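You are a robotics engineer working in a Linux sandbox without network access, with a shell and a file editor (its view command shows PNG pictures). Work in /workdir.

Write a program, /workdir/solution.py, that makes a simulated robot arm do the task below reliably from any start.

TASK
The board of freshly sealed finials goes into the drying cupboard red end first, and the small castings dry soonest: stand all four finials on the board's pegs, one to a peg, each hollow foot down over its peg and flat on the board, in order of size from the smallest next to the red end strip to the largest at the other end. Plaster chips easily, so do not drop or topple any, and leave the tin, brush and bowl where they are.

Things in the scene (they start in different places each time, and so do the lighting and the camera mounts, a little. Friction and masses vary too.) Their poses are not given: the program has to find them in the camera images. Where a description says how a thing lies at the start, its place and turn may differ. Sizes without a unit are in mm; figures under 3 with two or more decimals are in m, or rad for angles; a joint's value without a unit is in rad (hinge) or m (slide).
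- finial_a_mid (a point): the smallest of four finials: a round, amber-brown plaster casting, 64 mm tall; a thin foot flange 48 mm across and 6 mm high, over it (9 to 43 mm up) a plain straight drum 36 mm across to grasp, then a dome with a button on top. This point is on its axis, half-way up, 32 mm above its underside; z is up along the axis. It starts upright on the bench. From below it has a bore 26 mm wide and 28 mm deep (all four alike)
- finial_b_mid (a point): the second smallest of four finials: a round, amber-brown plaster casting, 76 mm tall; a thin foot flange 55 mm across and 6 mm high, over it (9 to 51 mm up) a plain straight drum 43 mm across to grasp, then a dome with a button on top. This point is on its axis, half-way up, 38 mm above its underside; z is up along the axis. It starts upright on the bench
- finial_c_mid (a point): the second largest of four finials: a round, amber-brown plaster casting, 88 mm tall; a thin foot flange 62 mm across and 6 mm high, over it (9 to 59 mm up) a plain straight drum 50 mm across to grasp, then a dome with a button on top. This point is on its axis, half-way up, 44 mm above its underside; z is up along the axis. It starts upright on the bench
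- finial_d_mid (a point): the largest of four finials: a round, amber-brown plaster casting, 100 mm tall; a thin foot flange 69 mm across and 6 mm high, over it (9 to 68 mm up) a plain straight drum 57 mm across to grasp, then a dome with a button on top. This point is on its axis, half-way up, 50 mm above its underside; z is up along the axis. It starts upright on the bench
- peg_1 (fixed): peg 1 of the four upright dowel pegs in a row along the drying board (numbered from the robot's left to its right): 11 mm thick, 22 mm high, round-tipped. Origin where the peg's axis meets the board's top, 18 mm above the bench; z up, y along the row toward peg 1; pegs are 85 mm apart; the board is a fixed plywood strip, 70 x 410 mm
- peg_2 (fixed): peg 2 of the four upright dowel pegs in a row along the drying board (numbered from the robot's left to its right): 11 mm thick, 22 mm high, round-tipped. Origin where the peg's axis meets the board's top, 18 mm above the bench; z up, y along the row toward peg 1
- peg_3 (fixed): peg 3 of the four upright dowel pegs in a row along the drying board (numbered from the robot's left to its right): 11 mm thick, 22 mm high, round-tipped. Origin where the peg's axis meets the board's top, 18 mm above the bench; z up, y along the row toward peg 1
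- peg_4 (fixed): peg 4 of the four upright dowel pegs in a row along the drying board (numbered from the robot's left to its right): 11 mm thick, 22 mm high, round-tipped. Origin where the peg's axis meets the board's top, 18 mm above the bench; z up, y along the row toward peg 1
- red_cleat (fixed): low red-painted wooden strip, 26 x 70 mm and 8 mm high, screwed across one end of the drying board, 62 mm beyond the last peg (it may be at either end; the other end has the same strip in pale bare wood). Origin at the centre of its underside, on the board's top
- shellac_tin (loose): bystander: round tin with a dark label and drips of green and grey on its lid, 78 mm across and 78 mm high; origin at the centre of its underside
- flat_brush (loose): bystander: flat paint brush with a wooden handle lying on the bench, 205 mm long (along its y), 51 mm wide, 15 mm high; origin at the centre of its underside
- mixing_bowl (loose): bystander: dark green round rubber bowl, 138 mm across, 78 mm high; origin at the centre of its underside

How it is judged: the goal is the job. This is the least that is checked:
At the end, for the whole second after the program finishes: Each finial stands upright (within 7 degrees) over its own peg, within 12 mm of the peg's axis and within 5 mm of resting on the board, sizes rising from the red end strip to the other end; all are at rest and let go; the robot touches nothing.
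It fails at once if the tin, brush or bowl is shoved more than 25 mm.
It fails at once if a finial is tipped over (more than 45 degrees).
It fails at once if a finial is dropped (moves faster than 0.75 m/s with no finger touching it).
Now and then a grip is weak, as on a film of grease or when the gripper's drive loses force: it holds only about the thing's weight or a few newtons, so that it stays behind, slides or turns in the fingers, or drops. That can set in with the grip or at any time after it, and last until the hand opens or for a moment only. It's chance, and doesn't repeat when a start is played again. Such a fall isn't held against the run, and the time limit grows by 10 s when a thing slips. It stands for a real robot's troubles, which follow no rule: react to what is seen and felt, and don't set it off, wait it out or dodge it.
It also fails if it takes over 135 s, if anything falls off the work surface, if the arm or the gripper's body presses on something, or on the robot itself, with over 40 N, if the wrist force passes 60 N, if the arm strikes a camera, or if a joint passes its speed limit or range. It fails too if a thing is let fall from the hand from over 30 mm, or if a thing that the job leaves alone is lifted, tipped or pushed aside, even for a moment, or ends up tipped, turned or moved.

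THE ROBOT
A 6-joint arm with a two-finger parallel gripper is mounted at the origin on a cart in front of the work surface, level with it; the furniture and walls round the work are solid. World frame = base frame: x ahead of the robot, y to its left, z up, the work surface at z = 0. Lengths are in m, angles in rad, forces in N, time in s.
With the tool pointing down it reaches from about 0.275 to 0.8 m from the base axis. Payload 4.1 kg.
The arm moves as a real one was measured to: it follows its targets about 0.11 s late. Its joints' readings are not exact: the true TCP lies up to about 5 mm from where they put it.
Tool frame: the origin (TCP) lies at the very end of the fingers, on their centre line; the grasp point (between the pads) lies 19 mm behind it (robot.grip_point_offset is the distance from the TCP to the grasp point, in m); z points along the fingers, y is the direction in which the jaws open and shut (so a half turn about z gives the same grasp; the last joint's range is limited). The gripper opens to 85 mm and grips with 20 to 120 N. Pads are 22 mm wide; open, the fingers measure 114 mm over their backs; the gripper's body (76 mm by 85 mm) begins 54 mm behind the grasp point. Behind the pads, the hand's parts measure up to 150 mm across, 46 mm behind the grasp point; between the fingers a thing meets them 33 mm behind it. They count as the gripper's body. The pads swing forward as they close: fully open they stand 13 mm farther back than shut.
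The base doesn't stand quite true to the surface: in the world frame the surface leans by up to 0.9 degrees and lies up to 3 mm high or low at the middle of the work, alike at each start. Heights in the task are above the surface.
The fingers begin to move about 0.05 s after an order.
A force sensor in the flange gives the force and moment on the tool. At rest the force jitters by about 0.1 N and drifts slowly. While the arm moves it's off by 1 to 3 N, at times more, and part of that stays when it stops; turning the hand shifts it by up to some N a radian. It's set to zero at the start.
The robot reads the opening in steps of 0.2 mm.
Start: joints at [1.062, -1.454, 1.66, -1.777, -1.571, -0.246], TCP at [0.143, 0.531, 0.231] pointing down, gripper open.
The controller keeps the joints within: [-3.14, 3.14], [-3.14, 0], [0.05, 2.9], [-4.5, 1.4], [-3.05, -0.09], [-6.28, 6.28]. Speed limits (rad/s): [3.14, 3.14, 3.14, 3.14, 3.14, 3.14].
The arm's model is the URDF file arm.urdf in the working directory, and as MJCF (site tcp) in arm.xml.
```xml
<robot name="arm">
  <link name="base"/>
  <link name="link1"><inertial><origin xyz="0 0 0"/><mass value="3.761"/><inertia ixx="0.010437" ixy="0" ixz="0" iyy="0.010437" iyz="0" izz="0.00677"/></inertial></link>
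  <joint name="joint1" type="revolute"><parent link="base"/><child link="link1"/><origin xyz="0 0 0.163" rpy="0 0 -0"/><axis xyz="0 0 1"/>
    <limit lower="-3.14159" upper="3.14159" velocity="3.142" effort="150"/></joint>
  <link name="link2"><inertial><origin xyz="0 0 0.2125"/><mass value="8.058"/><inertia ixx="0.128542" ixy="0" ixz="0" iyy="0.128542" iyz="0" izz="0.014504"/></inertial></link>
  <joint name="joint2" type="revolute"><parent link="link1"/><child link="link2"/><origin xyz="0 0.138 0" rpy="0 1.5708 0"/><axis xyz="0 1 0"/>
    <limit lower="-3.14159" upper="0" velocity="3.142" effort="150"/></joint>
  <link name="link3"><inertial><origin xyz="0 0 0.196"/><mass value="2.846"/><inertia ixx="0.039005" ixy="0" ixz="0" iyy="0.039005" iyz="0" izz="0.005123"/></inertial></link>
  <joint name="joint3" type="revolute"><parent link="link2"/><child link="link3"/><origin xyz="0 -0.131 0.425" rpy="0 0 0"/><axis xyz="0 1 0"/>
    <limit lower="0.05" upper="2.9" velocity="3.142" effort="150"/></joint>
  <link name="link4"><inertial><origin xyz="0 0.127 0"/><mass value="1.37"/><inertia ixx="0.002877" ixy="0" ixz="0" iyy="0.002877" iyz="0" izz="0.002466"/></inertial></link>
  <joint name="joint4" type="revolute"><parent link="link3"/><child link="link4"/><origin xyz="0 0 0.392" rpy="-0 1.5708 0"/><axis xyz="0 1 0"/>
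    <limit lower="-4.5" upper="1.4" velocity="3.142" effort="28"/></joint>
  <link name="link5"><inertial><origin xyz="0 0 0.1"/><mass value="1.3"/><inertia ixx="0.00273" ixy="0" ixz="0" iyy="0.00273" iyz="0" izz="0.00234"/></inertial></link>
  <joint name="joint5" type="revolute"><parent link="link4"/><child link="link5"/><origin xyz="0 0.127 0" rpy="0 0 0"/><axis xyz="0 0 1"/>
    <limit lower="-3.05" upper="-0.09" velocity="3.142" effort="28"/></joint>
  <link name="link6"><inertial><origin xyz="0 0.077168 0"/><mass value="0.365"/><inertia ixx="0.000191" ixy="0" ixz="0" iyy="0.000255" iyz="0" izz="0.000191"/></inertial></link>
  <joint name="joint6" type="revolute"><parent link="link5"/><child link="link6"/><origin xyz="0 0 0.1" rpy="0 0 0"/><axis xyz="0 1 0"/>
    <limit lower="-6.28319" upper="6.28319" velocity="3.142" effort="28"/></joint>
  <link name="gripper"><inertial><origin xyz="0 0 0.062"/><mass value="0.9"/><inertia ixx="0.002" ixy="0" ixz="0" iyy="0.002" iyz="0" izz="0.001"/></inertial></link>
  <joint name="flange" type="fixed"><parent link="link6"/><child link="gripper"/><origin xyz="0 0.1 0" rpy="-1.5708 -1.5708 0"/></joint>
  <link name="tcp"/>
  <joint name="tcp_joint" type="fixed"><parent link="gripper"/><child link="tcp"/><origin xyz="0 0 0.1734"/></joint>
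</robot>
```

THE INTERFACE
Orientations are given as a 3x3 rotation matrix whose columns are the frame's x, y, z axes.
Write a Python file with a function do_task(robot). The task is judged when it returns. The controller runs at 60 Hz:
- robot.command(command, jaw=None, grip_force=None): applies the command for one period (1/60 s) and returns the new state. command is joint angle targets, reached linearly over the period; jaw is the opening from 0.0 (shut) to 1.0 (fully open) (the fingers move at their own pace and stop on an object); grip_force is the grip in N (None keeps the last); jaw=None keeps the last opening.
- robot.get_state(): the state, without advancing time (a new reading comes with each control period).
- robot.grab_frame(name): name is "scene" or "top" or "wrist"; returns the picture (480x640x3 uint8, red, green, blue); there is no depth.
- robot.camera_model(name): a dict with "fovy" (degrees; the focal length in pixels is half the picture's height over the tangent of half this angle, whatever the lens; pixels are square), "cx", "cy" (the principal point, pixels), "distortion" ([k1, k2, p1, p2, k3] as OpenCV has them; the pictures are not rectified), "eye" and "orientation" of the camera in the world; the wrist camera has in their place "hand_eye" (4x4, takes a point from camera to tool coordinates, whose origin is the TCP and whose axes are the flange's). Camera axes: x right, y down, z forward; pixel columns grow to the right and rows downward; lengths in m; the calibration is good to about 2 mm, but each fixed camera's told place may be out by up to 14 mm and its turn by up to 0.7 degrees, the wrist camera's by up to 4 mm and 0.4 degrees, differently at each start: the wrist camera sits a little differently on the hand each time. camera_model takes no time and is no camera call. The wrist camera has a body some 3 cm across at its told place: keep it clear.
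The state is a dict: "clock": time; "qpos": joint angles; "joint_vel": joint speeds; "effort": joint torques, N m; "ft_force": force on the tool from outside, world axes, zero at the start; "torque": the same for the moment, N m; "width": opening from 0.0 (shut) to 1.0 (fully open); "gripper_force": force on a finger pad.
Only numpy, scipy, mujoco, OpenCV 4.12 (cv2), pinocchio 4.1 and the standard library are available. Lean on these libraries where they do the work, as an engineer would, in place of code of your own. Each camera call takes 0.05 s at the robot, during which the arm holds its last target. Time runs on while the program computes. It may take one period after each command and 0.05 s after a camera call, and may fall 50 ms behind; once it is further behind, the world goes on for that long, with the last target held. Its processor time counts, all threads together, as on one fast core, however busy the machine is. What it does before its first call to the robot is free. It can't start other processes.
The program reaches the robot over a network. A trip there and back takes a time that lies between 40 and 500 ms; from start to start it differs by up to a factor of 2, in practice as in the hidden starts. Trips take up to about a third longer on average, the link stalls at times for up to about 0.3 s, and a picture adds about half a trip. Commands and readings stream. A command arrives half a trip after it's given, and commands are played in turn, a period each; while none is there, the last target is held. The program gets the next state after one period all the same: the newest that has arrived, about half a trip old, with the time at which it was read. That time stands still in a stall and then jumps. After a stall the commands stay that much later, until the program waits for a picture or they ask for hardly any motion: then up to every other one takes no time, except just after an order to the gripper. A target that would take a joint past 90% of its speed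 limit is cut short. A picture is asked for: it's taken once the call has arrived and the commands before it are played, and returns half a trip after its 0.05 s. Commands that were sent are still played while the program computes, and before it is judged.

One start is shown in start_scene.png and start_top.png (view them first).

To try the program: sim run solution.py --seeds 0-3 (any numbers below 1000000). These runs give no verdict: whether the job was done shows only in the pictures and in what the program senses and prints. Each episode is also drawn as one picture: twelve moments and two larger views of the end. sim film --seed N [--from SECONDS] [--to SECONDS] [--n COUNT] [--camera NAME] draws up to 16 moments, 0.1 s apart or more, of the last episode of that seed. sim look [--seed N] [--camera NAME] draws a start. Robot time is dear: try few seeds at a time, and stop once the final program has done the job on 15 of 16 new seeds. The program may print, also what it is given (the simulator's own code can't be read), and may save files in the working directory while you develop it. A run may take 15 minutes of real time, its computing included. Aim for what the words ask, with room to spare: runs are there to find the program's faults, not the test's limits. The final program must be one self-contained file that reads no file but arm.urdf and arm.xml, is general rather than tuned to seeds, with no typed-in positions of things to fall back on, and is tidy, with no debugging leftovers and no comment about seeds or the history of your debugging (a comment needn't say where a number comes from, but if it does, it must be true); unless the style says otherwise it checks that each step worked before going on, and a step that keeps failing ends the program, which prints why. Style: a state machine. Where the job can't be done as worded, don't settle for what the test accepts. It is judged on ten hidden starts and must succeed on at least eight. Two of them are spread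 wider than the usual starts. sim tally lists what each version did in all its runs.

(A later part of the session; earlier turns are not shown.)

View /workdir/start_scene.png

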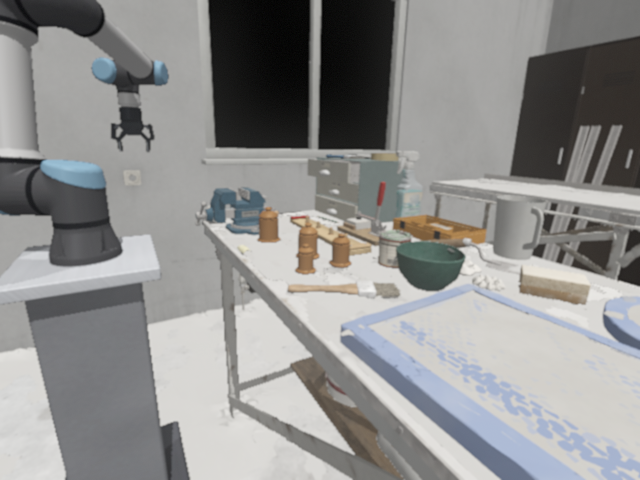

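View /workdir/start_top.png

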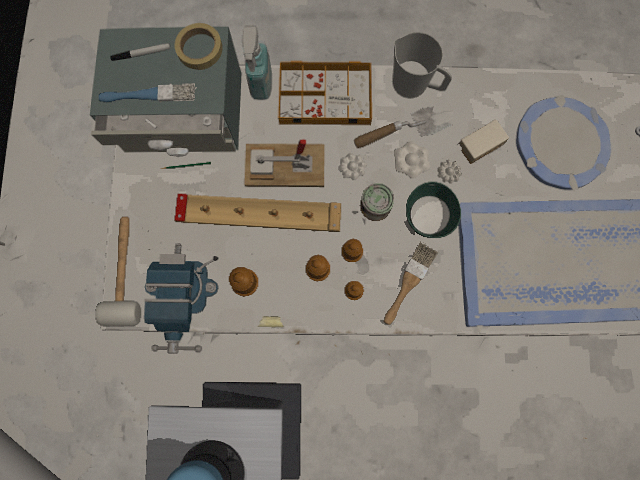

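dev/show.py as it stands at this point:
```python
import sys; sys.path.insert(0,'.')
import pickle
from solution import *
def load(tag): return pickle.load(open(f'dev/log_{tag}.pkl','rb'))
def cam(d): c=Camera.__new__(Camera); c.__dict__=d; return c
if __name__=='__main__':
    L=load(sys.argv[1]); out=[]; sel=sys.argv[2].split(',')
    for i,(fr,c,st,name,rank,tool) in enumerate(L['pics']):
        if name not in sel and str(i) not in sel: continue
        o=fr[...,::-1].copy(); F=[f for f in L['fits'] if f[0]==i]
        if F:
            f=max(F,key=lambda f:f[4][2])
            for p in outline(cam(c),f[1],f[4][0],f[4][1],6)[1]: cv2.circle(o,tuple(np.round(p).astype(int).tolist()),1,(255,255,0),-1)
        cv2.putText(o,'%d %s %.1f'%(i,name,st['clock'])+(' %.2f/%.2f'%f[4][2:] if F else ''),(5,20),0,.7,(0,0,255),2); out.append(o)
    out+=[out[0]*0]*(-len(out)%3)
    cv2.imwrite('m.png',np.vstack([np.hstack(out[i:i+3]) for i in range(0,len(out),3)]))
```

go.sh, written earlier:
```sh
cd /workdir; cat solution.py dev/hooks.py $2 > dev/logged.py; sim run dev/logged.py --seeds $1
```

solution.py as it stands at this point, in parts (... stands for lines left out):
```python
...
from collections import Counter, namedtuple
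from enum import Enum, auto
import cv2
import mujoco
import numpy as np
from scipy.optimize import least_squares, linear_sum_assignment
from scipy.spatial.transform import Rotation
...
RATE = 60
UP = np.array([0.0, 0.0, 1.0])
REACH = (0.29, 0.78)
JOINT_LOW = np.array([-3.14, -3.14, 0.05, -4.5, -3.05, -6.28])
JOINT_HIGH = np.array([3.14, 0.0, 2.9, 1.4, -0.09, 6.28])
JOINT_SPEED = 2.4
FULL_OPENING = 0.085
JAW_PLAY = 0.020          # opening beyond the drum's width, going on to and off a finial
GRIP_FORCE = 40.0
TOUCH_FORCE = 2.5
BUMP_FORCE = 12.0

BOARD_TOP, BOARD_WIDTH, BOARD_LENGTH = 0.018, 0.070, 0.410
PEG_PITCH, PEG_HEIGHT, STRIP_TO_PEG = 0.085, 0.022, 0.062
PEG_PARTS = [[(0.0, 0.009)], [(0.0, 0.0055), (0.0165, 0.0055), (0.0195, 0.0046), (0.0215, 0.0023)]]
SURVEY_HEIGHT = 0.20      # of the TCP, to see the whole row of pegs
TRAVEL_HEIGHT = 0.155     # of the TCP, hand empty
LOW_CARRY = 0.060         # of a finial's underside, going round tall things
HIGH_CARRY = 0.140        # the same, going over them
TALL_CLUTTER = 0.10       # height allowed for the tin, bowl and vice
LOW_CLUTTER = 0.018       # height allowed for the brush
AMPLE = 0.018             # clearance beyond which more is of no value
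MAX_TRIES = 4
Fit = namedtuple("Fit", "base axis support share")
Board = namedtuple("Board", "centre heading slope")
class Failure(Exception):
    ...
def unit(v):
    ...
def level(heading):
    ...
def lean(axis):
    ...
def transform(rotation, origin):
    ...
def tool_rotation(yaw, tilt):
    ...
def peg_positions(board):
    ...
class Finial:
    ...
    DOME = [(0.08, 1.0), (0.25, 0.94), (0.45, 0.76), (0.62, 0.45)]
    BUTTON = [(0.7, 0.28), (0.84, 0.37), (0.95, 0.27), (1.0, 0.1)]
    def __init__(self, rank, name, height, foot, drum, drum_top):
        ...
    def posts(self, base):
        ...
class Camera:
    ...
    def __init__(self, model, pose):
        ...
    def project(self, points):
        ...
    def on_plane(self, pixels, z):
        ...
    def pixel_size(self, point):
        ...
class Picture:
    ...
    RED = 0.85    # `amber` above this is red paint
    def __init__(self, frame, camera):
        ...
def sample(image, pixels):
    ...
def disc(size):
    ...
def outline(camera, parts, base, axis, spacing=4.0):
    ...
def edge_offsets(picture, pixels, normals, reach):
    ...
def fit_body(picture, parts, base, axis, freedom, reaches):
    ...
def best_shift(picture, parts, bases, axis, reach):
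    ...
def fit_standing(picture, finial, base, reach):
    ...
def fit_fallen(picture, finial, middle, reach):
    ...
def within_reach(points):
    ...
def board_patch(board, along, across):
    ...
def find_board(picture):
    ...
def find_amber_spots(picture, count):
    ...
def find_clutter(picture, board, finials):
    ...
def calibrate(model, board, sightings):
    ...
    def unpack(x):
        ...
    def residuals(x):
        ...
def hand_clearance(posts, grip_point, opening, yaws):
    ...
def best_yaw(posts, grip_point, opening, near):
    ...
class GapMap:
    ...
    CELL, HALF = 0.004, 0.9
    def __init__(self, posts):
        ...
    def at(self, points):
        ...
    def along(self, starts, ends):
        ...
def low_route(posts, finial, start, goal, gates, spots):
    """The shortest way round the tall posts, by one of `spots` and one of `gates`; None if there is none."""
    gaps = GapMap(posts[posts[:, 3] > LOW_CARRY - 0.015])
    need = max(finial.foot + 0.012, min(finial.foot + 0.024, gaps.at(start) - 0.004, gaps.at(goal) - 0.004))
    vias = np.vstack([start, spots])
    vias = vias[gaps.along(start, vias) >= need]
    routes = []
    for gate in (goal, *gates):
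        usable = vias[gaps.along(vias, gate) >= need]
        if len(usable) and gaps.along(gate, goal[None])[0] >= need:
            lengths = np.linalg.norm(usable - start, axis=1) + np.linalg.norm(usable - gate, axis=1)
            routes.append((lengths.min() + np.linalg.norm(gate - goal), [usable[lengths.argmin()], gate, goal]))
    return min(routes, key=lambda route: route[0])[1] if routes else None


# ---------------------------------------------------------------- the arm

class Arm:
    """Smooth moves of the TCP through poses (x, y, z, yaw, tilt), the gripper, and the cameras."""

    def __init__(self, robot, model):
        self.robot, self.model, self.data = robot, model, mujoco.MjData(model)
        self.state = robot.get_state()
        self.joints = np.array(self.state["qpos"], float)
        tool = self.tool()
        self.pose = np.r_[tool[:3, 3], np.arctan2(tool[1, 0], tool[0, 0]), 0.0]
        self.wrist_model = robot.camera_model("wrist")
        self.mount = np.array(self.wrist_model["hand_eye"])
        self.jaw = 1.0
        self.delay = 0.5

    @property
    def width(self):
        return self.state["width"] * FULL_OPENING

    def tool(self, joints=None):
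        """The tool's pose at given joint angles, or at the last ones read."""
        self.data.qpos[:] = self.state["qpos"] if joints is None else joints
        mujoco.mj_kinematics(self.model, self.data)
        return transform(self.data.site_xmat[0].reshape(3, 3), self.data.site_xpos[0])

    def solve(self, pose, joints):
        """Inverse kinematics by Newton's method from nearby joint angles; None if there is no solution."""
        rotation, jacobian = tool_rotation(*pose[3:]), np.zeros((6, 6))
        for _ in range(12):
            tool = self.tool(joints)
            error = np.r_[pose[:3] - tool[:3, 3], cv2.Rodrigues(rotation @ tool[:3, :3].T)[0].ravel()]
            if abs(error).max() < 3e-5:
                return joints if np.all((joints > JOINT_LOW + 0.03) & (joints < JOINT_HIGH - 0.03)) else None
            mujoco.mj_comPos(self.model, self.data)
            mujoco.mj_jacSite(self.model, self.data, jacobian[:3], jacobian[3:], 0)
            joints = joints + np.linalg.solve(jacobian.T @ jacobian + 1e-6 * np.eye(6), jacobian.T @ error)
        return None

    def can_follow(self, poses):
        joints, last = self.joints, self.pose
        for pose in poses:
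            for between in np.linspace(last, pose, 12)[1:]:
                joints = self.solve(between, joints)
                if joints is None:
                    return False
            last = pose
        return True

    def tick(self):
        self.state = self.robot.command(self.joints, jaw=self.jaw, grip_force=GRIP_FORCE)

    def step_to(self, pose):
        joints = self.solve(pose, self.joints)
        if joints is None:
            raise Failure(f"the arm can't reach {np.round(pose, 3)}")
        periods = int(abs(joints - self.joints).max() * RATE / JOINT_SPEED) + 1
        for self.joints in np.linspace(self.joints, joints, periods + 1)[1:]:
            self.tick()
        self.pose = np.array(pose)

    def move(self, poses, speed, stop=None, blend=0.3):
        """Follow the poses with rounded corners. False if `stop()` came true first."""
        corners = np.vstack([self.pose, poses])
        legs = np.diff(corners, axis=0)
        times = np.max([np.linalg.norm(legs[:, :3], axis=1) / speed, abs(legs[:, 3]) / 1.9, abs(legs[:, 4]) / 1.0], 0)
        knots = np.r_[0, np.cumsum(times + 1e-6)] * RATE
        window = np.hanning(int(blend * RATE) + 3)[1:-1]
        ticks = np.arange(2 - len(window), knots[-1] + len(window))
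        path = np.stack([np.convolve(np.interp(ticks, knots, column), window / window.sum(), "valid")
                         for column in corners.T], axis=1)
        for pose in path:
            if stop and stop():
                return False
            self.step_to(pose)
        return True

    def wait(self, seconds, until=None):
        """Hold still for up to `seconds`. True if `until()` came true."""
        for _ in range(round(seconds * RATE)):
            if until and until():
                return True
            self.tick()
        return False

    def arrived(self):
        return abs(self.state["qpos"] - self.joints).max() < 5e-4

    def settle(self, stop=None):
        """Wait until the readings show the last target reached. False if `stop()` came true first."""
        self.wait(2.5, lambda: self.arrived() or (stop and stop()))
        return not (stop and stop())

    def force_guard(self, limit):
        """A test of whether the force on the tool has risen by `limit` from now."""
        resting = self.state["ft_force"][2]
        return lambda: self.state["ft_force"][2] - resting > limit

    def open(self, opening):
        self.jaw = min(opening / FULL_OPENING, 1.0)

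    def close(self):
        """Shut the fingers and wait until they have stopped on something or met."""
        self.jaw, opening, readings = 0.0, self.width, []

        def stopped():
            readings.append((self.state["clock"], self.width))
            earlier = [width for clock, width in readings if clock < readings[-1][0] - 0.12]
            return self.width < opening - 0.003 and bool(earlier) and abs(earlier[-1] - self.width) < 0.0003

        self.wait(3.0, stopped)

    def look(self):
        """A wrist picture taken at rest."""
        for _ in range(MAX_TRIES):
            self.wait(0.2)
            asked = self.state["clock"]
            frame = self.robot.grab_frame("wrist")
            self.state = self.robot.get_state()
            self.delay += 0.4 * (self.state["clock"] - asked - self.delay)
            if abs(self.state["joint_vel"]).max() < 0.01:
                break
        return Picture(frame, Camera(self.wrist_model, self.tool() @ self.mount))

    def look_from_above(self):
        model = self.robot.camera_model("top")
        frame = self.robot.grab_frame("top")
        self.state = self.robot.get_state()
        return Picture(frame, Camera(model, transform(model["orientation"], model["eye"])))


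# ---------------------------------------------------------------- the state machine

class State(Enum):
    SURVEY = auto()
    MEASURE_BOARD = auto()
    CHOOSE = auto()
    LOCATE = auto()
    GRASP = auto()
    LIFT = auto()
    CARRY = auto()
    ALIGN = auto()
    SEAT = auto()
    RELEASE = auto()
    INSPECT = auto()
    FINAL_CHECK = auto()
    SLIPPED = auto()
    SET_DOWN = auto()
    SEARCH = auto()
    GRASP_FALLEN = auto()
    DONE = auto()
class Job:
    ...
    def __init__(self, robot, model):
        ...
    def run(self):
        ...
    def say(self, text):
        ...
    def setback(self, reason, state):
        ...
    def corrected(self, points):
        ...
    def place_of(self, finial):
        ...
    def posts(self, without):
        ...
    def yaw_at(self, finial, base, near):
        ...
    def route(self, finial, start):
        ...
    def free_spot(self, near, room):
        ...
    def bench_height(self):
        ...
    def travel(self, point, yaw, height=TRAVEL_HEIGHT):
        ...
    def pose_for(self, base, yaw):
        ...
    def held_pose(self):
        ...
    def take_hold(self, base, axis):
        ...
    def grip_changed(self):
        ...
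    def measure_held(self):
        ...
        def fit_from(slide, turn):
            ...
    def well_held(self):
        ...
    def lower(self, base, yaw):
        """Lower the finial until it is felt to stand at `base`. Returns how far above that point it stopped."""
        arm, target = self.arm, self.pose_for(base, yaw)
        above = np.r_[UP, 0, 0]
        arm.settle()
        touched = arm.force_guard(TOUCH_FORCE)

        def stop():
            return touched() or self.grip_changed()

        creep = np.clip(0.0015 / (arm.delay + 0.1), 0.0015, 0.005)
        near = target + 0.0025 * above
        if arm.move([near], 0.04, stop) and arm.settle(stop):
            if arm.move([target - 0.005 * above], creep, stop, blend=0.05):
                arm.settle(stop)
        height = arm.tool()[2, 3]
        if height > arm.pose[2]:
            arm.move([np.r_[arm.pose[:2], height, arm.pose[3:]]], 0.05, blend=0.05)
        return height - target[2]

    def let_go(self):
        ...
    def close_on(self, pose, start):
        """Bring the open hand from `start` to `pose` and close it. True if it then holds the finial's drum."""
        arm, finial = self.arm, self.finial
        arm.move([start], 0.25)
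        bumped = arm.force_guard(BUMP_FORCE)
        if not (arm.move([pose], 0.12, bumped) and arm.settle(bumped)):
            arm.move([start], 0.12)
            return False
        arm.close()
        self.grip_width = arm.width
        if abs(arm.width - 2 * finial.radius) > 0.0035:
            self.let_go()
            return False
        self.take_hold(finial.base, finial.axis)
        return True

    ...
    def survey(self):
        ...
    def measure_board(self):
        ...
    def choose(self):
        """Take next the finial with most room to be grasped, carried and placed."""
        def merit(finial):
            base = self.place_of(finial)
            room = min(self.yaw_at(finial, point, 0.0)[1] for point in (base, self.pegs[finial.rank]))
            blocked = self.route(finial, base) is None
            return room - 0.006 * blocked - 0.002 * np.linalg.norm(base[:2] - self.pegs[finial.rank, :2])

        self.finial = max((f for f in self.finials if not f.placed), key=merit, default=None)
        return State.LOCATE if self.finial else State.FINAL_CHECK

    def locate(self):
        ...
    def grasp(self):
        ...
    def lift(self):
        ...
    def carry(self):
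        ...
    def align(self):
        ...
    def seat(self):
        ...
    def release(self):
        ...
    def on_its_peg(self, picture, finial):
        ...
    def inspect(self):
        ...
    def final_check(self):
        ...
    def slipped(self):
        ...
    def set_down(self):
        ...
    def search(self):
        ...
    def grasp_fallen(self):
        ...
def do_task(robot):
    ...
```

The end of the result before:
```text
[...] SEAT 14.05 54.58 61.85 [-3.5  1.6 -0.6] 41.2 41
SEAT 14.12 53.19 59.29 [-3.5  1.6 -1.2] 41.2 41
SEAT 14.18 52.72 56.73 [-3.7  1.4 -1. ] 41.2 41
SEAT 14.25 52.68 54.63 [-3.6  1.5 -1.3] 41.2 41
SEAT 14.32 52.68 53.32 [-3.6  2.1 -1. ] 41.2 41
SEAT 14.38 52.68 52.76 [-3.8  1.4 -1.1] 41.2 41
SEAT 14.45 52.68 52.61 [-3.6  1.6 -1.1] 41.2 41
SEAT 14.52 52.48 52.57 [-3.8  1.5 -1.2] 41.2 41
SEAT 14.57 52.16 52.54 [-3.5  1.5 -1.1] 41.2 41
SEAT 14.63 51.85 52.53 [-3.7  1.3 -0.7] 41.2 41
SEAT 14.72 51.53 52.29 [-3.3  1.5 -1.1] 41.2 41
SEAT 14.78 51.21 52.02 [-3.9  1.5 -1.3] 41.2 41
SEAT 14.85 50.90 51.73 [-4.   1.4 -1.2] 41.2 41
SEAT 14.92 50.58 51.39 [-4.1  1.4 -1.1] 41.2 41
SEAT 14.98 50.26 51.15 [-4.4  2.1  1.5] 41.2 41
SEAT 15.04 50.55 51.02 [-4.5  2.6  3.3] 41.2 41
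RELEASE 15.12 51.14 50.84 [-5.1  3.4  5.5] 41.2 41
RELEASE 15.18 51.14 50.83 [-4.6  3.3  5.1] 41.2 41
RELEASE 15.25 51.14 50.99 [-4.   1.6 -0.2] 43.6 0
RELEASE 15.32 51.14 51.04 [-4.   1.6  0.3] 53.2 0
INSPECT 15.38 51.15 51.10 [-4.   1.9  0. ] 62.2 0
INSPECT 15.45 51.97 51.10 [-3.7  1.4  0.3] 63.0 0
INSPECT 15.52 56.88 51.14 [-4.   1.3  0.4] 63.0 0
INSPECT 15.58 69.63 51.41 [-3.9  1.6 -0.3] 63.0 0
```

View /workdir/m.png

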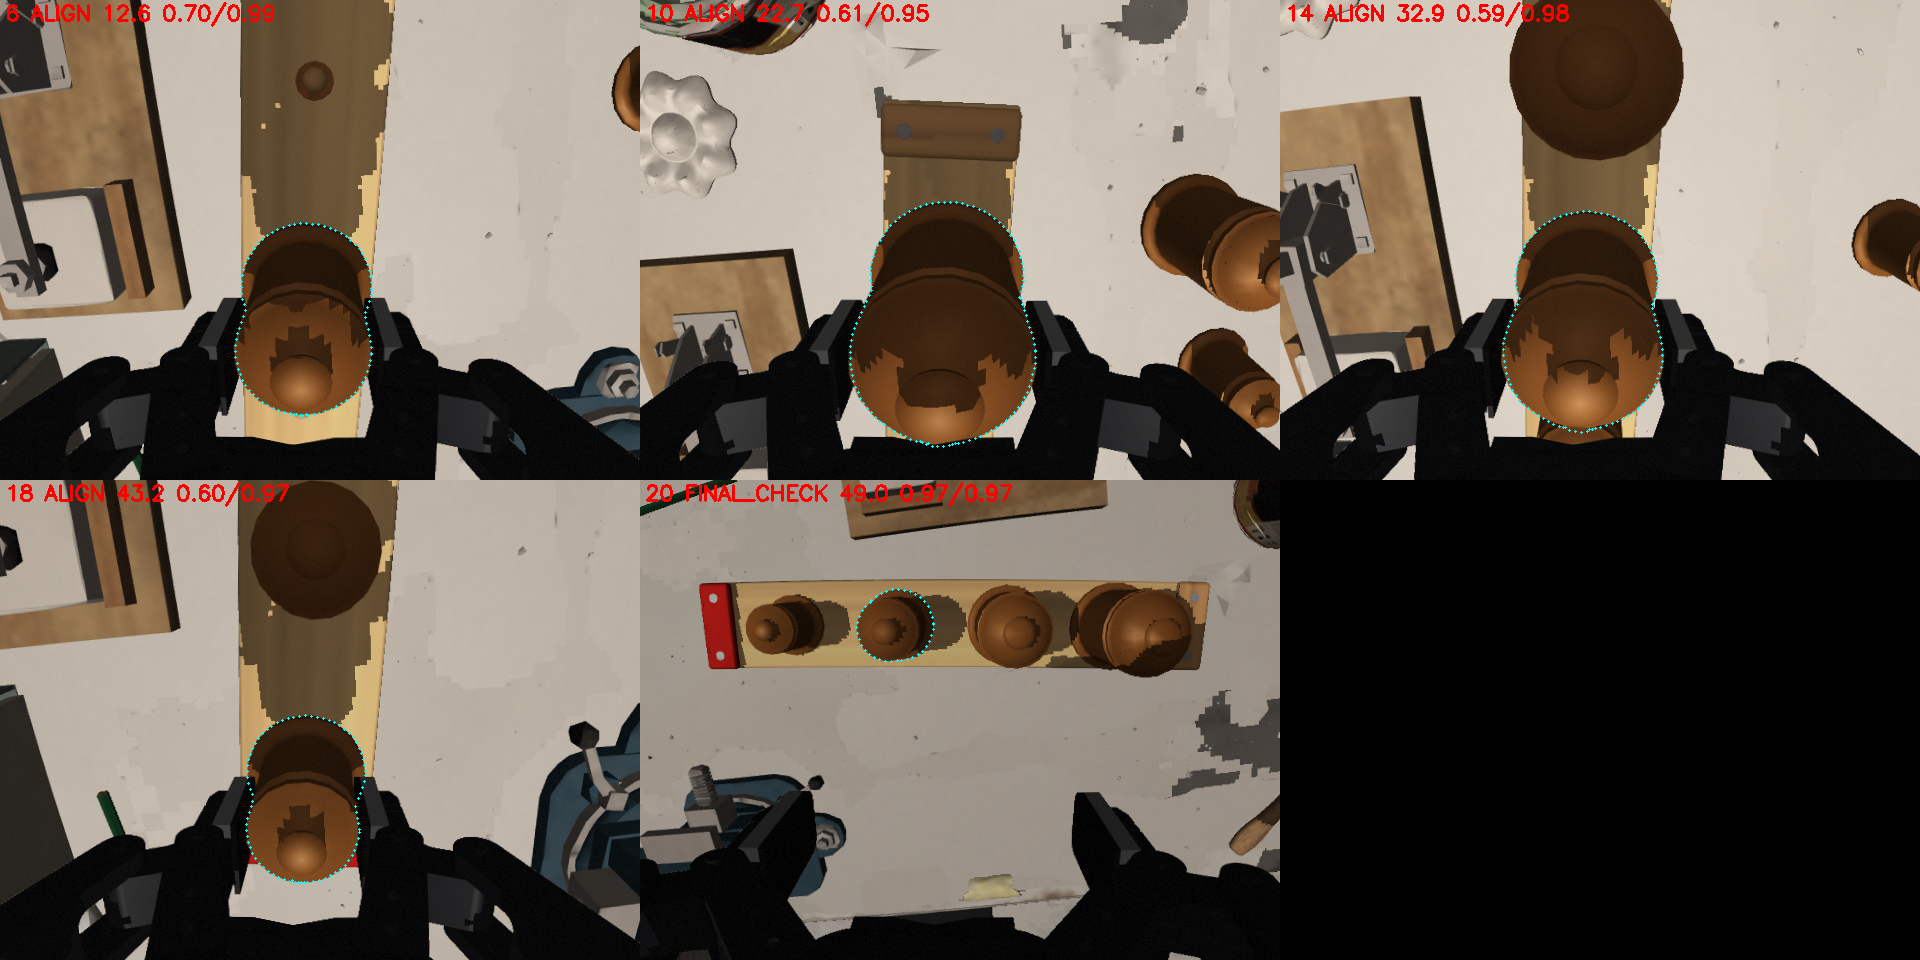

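```bash
cd /workdir; cat > dev/prof.py <<'E'
import sys; sys.path.insert(0,'dev')
from show import *
import matplotlib
E
cat > dev/prof.py <<'E'
import sys; sys.path.insert(0,'dev')
from show import *
np.set_printoptions(precision=2,suppress=True,linewidth=160)
FS=[Finial(0, "s", 0.064, 0.048, 0.036, 0.043),Finial(1, "t", 0.076, 0.055, 0.043, 0.051),Finial(2, "t", 0.088, 0.062, 0.050, 0.059),Finial(3, "largest", 0.100, 0.069, 0.057, 0.068)]
L=load(290980); V=[]
for i,(fr,c,st,name,rank,tool) in enumerate(L['pics']):
    F=[f for f in L['fits'] if f[0]==i]; P=Picture(fr,cam(c))
    if name in('LIFT','ALIGN'): b=F[0][4][0]+[0,0,-[.5,1,.8,.1][rank]*1e-3]; V.append((P,rank,b,'h'))
    if name=='INSPECT': V.append((P,rank,np.r_[F[0][4][0][:2],L['job']['pegs'][rank,2]],'i'))
    if name=='FINAL_CHECK': V+=[(P,k,np.r_[F[k][4][0][:2],L['job']['pegs'][k,2]],'f') for k in range(4)]
img=np.full((1100,1600,3),255,'u1')
for P,k,b,t in V:
    f=FS[k]; fit=fit_body(P,f.parts,b,UP,(.005,.005,1e-5,1e-4),(5,3,3))
    pts,px,n,_=outline(P.camera,f.parts,fit.base,UP,2); off,cl=edge_offsets(P,px,n,3)
    if t=='h' and 0: print(fit)
    for p,o,c,nn,q in zip(pts,off,cl,n,px):
        if not c: continue
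        X=P.camera.on_plane(q+o*nn,p[2])[0]-fit.base; r=np.hypot(*X[:2]); 
        cv2.circle(img,(int(k*400+r*1e4),int(1050-X[2]*1e4)),1,dict(h=(0,0,255),i=(0,160,0),f=(255,0,0))[t],-1)
for k,f in enumerate(FS):
    for part in f.parts: cv2.polylines(img,[np.array([(k*400+r*1e4,1050-h*1e4) for h,r in part],'i4')],0,(0,0,0))
cv2.imwrite('m.png',img)
E
python3 dev/prof.py
```

View /workdir/m.png

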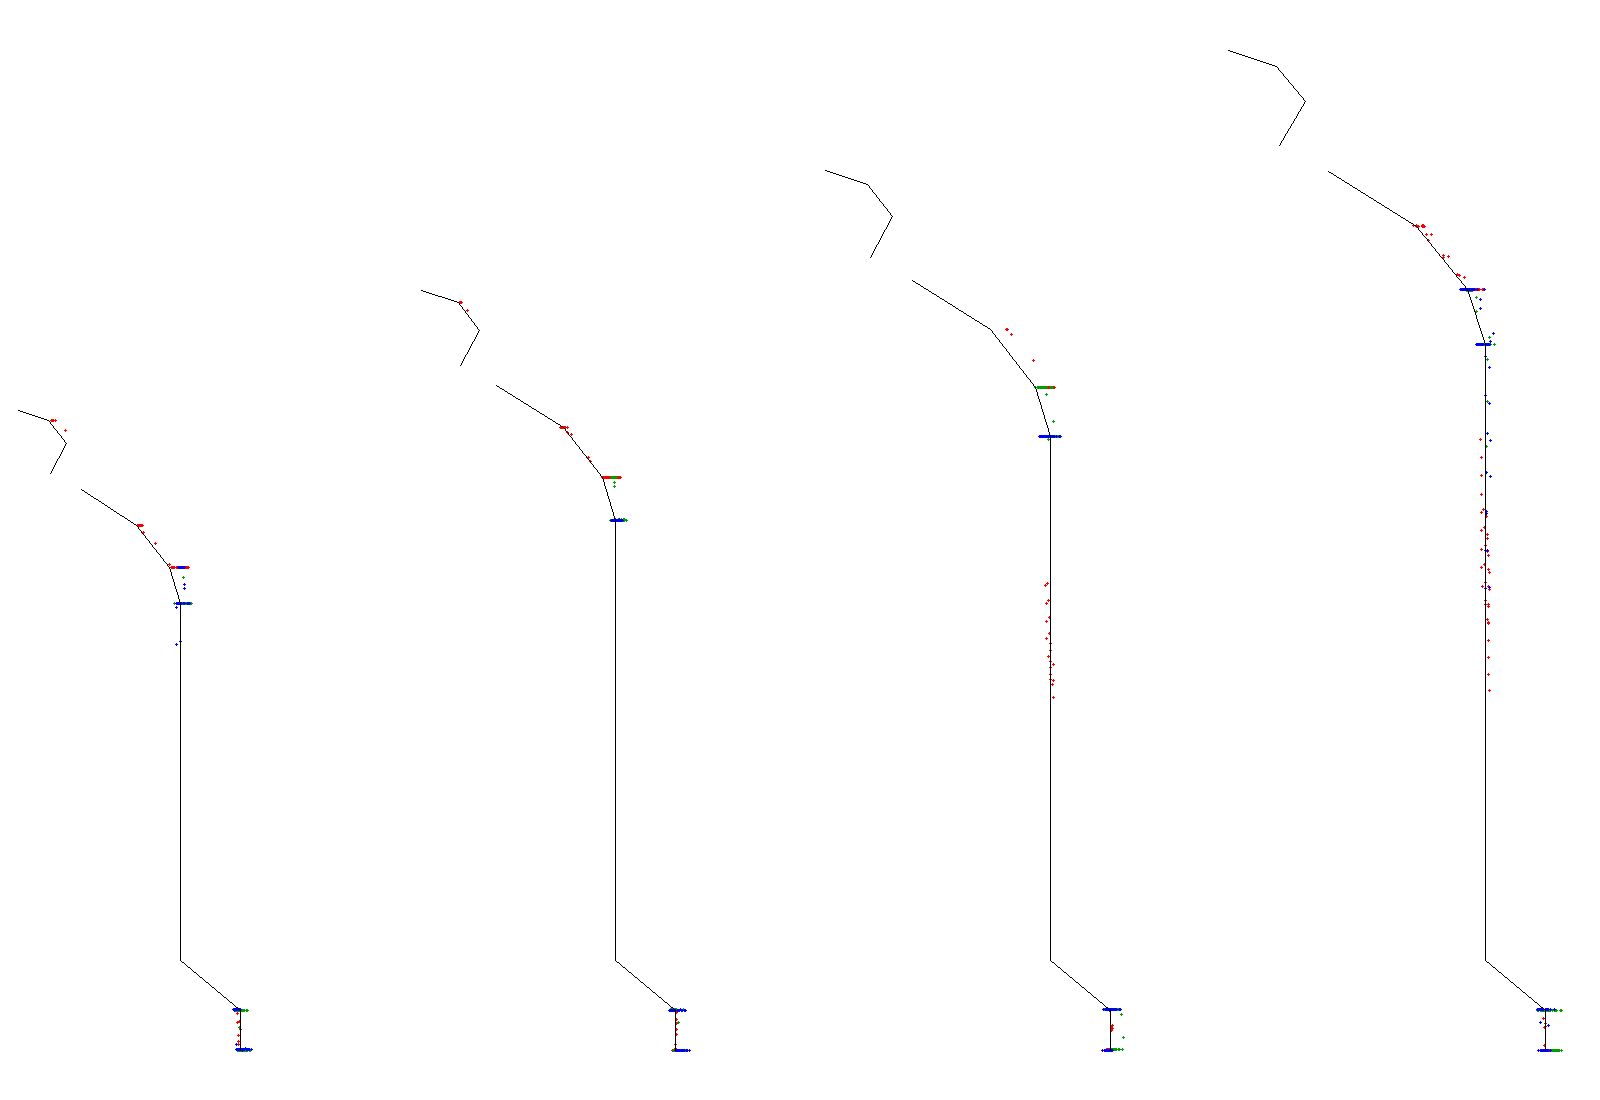

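```bash
cd /workdir; cat > dev/prof2.py <<'E'
exec(open('dev/prof.py').read().split('img=')[0])
for D in([(0.08, 1.0), (0.25, 0.94), (0.45, 0.76), (0.62, 0.45)],[(0.23,1.0),(0.35,.9),(0.46,.77),(.62,.45)],[(0.2,1.0),(0.34,.92),(0.47,.77),(.62,.45)],[(0.26,1.0),(0.37,.9),(0.48,.76),(.62,.45)]):
    Finial.DOME=D; G=[Finial(f.rank,'',f.height,2*f.foot,2*f.radius,f.drum_top) for f in FS]; R={'h':[],'i':[],'f':[]}
    for P,k,b,t in V:
        f=fit_body(P,G[k].parts,b,UP,(.005,.005,.01,.1) if t=='h' else(.02,.02,.02,1e-4),(10,5,3,3)); R[t].append(((f.base-b)[2]*1e3,np.degrees(lean(f.axis)),f.share))
    print(D); [print(t,*np.array(r).T) for t,r in R.items()]
E
python3 dev/prof2.py
```

```text
[(0.08, 1.0), (0.25, 0.94), (0.45, 0.76), (0.62, 0.45)]
h [ 0.86  1.01 -0.01  0.13  0.76  0.74  0.58  0.42] [2.07 0.51 1.11 0.41 1.62 1.49 3.06 0.77] [0.98 0.98 0.94 0.95 0.94 0.98 1.   0.97]
i [4.62 2.99 3.12 5.18] [0. 0. 0. 0.] [0.93 0.9  0.94 0.91]
f [ 6.55  3.65 -1.26  0.1 ] [0. 0. 0. 0.] [0.93 0.97 0.96 0.97]
[(0.23, 1.0), (0.35, 0.9), (0.46, 0.77), (0.62, 0.45)]
h [-0.52  0.32 -1.17 -1.07  0.09  0.02 -0.96 -0.41] [1.62 0.53 0.14 0.56 0.79 0.09 2.65 0.14] [0.98 1.   0.97 0.99 0.98 0.99 1.   0.99]
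i [ 0.06 -1.43 -0.99  0.56] [0. 0. 0. 0.] [0.97 0.86 0.93 0.96]
f [ 0.89 -0.41 -5.76 -2.41] [0. 0. 0. 0.] [0.98 0.96 0.93 0.89]
[(0.2, 1.0), (0.34, 0.92), (0.47, 0.77), (0.62, 0.45)]
h [-0.06  0.71 -0.38 -0.18  0.01  0.36 -0.27 -0.43] [1.18 1.   0.53 1.35 0.6  0.26 2.05 0.13] [0.98 0.99 0.96 1.   0.97 0.98 1.   0.97]
i [ 0.93 -0.29 -0.01  1.57] [0. 0. 0. 0.] [0.95 0.9  0.95 0.98]
f [ 2.21  0.38 -4.77 -2.  ] [0. 0. 0. 0.] [1.   0.97 0.95 0.93]
[(0.26, 1.0), (0.37, 0.9), (0.48, 0.76), (0.62, 0.45)]
h [-1.07  0.12 -1.28 -1.19 -0.12 -0.23 -1.16 -0.74] [1.29 1.08 0.85 1.35 0.44 0.83 2.01 0.38] [1.   1.   0.91 0.97 0.97 0.98 0.99 0.99]
i [-0.81 -2.63 -2.08 -0.33] [0. 0. 0. 0.] [0.97 0.83 0.93 0.93]
f [-0.35 -1.1  -6.63 -2.82] [0. 0. 0. 0.] [0.99 0.97 0.93 0.85]
```

```bash
cd /workdir; python3 - <<'E'
s=open('solution.py').read()
s=s.replace("[(0.08, 1.0), (0.25, 0.94), (0.45, 0.76), (0.62, 0.45)]","[(0.2, 1.0), (0.34, 0.92), (0.47, 0.77), (0.62, 0.45)]")
s=s.replace("GRIP_FORCE = 40.0","GRIP_FORCE = 25.0").replace("arm.move([near], 0.04, stop)","arm.move([near], 0.015, stop)")
s=s.replace("abs(arm.width - 2 * finial.radius) > 0.0035","not -0.0045 < arm.width - 2 * finial.radius < 0.003")
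open('solution.py','w').write(s)
E
bash dev/go.sh 1,4,6,8
```

```text
seed 1: ran (61.12 s, 0.78 s of it while the program computed)
  peaks (forces smoothed over 0.04 s; joint_speed as a share of its limit): {'wrist_N': 10.29, 'joint_speed': 0.67}
  printed:
    log 297768
      6.2 MEASURE_BOARD [587.2  -8.7  16.5] slope 9.6
      7.5 LOCATE 2 [437.3 -78.8  -2.6] lean 0 sup 0.99
      10.9 LIFT held [ 0.6 -0.1 37. ] ax [-0.5  0.2] slide 0.4 sup 0.67/0.96 w 48.8
      11.8 CARRY zmax 96
      12.6 ALIGN held [ 0.8 -0.1 36.9] ax [-0.7  0.1] slide 0.3 sup 0.70/0.96 w 48.8
      16.0 SEAT  short -0.5 Fmax 6.4 delay 0.21
    [ 17.4 s] second largest finial: seated
      17.4 INSPECT [-0.4  0.1  1.4] sup 0.95
      19.3 LOCATE 3 [ 498.2 -510.     4.3] lean 0 sup 0.95
      22.5 LIFT held [ 0.5 -0.2 43.4] ax [0.3 0.3] slide 0.1 sup 0.61/0.98 w 55.8
      24.4 CARRY zmax 103
      25.2 ALIGN held [ 0.6 -0.1 43.3] ax [0.2 0.2] slide 0.0 sup 0.59/0.97 w 55.8
      28.6 SEAT  short -0.3 Fmax 8.6 delay 0.20
    [ 29.9 s] largest finial: seated
      29.9 INSPECT [-0.2  0.3 -0.1] sup 0.80
      31.4 LOCATE 1 [ 361.9 -368.7    3. ] lean 0 sup 1.00
      34.8 LIFT held [ 0.5 -0.1 31.4] ax [-1.3  0.2] slide 1.5 sup 0.69/0.96 w 41.7
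      38.6 CARRY zmax 170
      39.6 ALIGN held [ 0.5 -0.1 31.8] ax [-1.6  0.1] slide 1.9 sup 0.69/0.95 w 41.7
      43.2 SEAT  short -0.4 Fmax 3.9 delay 0.27
    [ 44.5 s] second smallest finial: seated
      44.5 INSPECT [-0.6 -0.3  1.9] sup 0.95
      45.8 LOCATE 0 [ 501.4 -145.5   -1.3] lean 0 sup 0.98
      49.2 LIFT held [ 0.3 -0.5 23. ] ax [-1.7  0.7] slide -0.2 sup 0.56/1.00 w 34.8
      52.1 CARRY zmax 160
      52.9 ALIGN held [ 0.4 -0.5 23.1] ax [-2.   0.5] slide -0.1 sup 0.60/0.97 w 34.8
      56.3 SEAT  short -0.4 Fmax 4.9 delay 0.20
    [ 57.6 s] smallest finial: seated
      57.6 INSPECT [-1.1 -0.2  1.2] sup 1.00
    [ 59.7 s] all four finials stand on their pegs, the smallest at the red end
      59.7 FINAL_CHECK [-1.1 -0.2  2.7] 1.00 [-0.7  0.5  0.1] 1.00 [-0.4  0.5 -4. ] 0.97 [ 0.2  0.1 -2.7] 0.98
seed 4: ran (61.03 s, 0.81 s of it while the program computed)
  peaks (forces smoothed over 0.04 s; joint_speed as a share of its limit): {'wrist_N': 10.24, 'joint_speed': 0.68}
  printed:
    log 301611
      6.5 MEASURE_BOARD [589.  -12.8  12.8] slope -11.5
      7.8 LOCATE 1 [ 457.3 -128.    -5.5] lean 0 sup 1.00
      11.3 LIFT held [ 0.8 -0.1 29.4] ax [-0.8  0.3] slide -0.4 sup 0.67/0.99 w 41.9
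      12.2 CARRY zmax 85
      13.0 ALIGN held [ 0.9 -0.1 29.4] ax [-1.2  0.4] slide -0.4 sup 0.68/1.00 w 41.9
      16.4 SEAT  short 0.3 Fmax 6.0 delay 0.24
    [ 17.8 s] second smallest finial: seated
      17.8 INSPECT [-0.3  0.2  0.9] sup 1.00
      19.2 LOCATE 0 [ 522.4 -264.5   -3.3] lean 0 sup 0.99
      22.7 LIFT held [ 0.4 -0.4 23.3] ax [-2.2  0.5] slide 0.2 sup 0.52/1.00 w 35.0
      23.6 CARRY zmax 80
      24.4 ALIGN held [ 0.5 -0.3 23.4] ax [-2.3  0.6] slide 0.2 sup 0.62/1.00 w 35.0
      27.9 SEAT  short -0.3 Fmax 6.4 delay 0.21
    [ 29.3 s] smallest finial: seated
      29.3 INSPECT [-0.8  0.4  0.6] sup 0.99
      30.5 LOCATE 2 [ 435.  -270.6   -4.1] lean 0 sup 0.93
      34.1 LIFT held [ 0.4 -0.  38.3] ax [-0.2  0.1] slide 1.7 sup 0.59/0.98 w 48.8
      37.3 CARRY zmax 173
      38.2 ALIGN held [ 0.5 -0.  38.5] ax [-0.4  0.1] slide 1.9 sup 0.59/0.98 w 48.8
      41.8 SEAT  short -0.3 Fmax 5.1 delay 0.27
    [ 43.2 s] second largest finial: seated
      43.2 INSPECT [-0.3  0.3  0.4] sup 0.95
      44.9 LOCATE 3 [ 578.4 -351.    -2. ] lean 0 sup 0.95
      48.2 LIFT held [ 0.4  0.6 43.2] ax [ 0.2 -0.4] slide -0.1 sup 0.49/1.00 w 55.9
      52.1 CARRY zmax 176
      52.9 ALIGN held [ 0.5  0.6 43.1] ax [-0.  -0.5] slide -0.2 sup 0.48/1.00 w 55.9
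      56.3 SEAT  short -0.7 Fmax 2.7 delay 0.22
    [ 58.4 s] largest finial: seated
      58.4 INSPECT [-0.9  0.5 -2.7] sup 0.97
    [ 59.6 s] all four finials stand on their pegs, the smallest at the red end
      59.6 FINAL_CHECK [-0.8  0.2 -0.5] 1.00 [-0.4  0.2 -3.5] 0.99 [-0.5  0.6  0. ] 1.00 [-0.9  1.2 -1. ] 0.98
seed 6: ran (55.41 s, 0.61 s of it while the program computed)
  peaks (forces smoothed over 0.04 s; joint_speed as a share of its limit): {'wrist_N': 7.26, 'joint_speed': 0.66}
  printed:
    log 282712
      6.5 MEASURE_BOARD [ 615.6 -171.    21.4] slope 10.3
      7.8 LOCATE 2 [526.  -69.7   0.4] lean 0 sup 0.98
      11.2 LIFT held [ 0.7  0.1 37.1] ax [-0.4 -0.1] slide 0.5 sup 0.66/0.91 w 48.8
      12.2 CARRY zmax 101
      13.0 ALIGN held [ 0.9  0.1 36.8] ax [-0.4 -0.1] slide 0.2 sup 0.73/0.97 w 48.8
      16.6 SEAT  short -0.5 Fmax 4.4 delay 0.23
    [ 17.9 s] second largest finial: seated
      17.9 INSPECT [-0.4  0.6  1.1] sup 0.97
      19.1 LOCATE 3 [ 441.3 -275.4    1.8] lean 0 sup 0.98
      22.6 LIFT held [ 0.9  0.1 45.5] ax [ 0.3 -0.1] slide 2.2 sup 0.76/0.99 w 55.6
      23.6 CARRY zmax 110
      24.4 ALIGN held [ 1.   0.2 45.6] ax [ 0.2 -0.1] slide 2.3 sup 0.58/0.97 w 55.6
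      27.8 SEAT  short -0.6 Fmax 6.2 delay 0.20
    [ 29.1 s] largest finial: seated
      29.1 INSPECT [-0.2  0.4 -0.4] sup 0.87
      30.2 LOCATE 0 [ 526.6 -197.1    2.5] lean 0 sup 1.00
      33.8 LIFT held [ 0.9  0.1 23.1] ax [-1.6 -0.4] slide 0.0 sup 0.66/1.00 w 34.8
      34.8 CARRY zmax 87
      35.6 ALIGN held [ 1.   0.1 23.2] ax [-1.9 -0.3] slide 0.1 sup 0.63/0.97 w 34.8
      39.0 SEAT  short -0.1 Fmax 6.4 delay 0.18
    [ 40.4 s] smallest finial: seated
      40.4 INSPECT [-0.   0.1  1.1] sup 0.99
      42.0 LOCATE 1 [ 427.7 -379.7    5.5] lean 0 sup 0.99
      45.5 LIFT held [ 0.2  0.  30.9] ax [-1.  -0.1] slide 1.1 sup 0.71/0.98 w 41.7
      47.1 CARRY zmax 94
      47.9 ALIGN held [ 0.4  0.  31.2] ax [-1.5 -0. ] slide 1.3 sup 0.67/1.00 w 41.7
      51.3 SEAT  short -0.7 Fmax 3.4 delay 0.19
    [ 52.7 s] second smallest finial: seated
      52.7 INSPECT [ 0.1 -0.3  1.5] sup 0.95
    [ 53.9 s] all four finials stand on their pegs, the smallest at the red end
      53.9 FINAL_CHECK [-0.3 -0.1  3. ] 1.00 [-0.1  0.2  0.6] 1.00 [-0.6  1.  -3.7] 0.93 [ 0.1  1.  -1.7] 0.94
seed 8: ran (58.19 s, 0.67 s of it while the program computed)
  peaks (forces smoothed over 0.04 s; joint_speed as a share of its limit): {'wrist_N': 10.92, 'joint_speed': 0.74}
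  printed:
    log 277178
      6.8 MEASURE_BOARD [ 599.3 -143.9   18.7] slope 13.2
      8.1 LOCATE 2 [ 419.1 -185.3   -1. ] lean 0 sup 1.00
      11.7 LIFT held [ 0.7 -0.8 36.7] ax [-0.3  0.1] slide 0.1 sup 0.71/0.97 w 48.8
      12.8 CARRY zmax 98
      13.6 ALIGN held [ 0.9 -0.8 36.8] ax [-0.6  0.1] slide 0.2 sup 0.70/0.97 w 48.8
      17.2 SEAT  short -0.6 Fmax 5.3 delay 0.25
    [ 18.6 s] second largest finial: seated
      18.6 INSPECT [-0.7  0.3  0.8] sup 0.98
      19.9 LOCATE 1 [ 521.1 -335.8    3.3] lean 0 sup 0.96
      23.6 LIFT held [ 0.5 -0.4 31.1] ax [-1.3 -0.5] slide 1.2 sup 0.70/0.97 w 41.9
      25.0 CARRY zmax 91
      25.8 ALIGN held [ 0.5 -0.4 31.3] ax [-1.6 -0.4] slide 1.5 sup 0.67/0.95 w 41.9
      29.4 SEAT  short -0.5 Fmax 6.0 delay 0.23
    [ 30.9 s] second smallest finial: seated
      30.9 INSPECT [ 0.1 -0.2  1.3] sup 0.99
      32.4 LOCATE 3 [ 546.4 -429.9    3.5] lean 0 sup 0.88
      35.8 LIFT held [ 0.1 -0.1 43.5] ax [ 0.7 -0.6] slide 0.2 sup 0.61/0.99 w 55.8
      36.8 CARRY zmax 106
      37.6 ALIGN held [ 0.2 -0.1 43.4] ax [ 0.7 -0.5] slide 0.1 sup 0.55/0.96 w 55.8
      41.3 SEAT  short -0.6 Fmax 5.5 delay 0.24
    [ 42.6 s] largest finial: seated
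      42.6 INSPECT [-0.2  0.1 -0.5] sup 0.86
      44.0 LOCATE 0 [ 393.2 -274.2    0.5] lean 0 sup 1.00
      47.6 LIFT held [ 1.3 -0.5 23.6] ax [-1.7 -1.6] slide 0.4 sup 0.52/1.00 w 34.8
      49.3 CARRY zmax 84
      50.0 ALIGN held [ 1.5 -0.4 23.7] ax [-2.5 -0.9] slide 0.5 sup 0.65/0.98 w 34.8
      53.7 SEAT  short -0.1 Fmax 4.7 delay 0.24
    [ 55.2 s] smallest finial: seated
      55.2 INSPECT [-0.2 -0.3  1.9] sup 0.97
    [ 56.7 s] all four finials stand on their pegs, the smallest at the red end
      56.7 FINAL_CHECK [ 0.8 -1.8  4.6] 1.00 [ 0.3 -0.4  2. ] 1.00 [-0.9  0.3 -4.1] 0.95 [-0.9 -0.9 -3.6] 0.96
seed 1 drawn, picture: /workdir/pics/film_9_1.png
seed 4 drawn, picture: /workdir/pics/film_9_4.png
seed 6 drawn, picture: /workdir/pics/film_9_6.png
seed 8 drawn, picture: /workdir/pics/film_9_8.png
4 run
```

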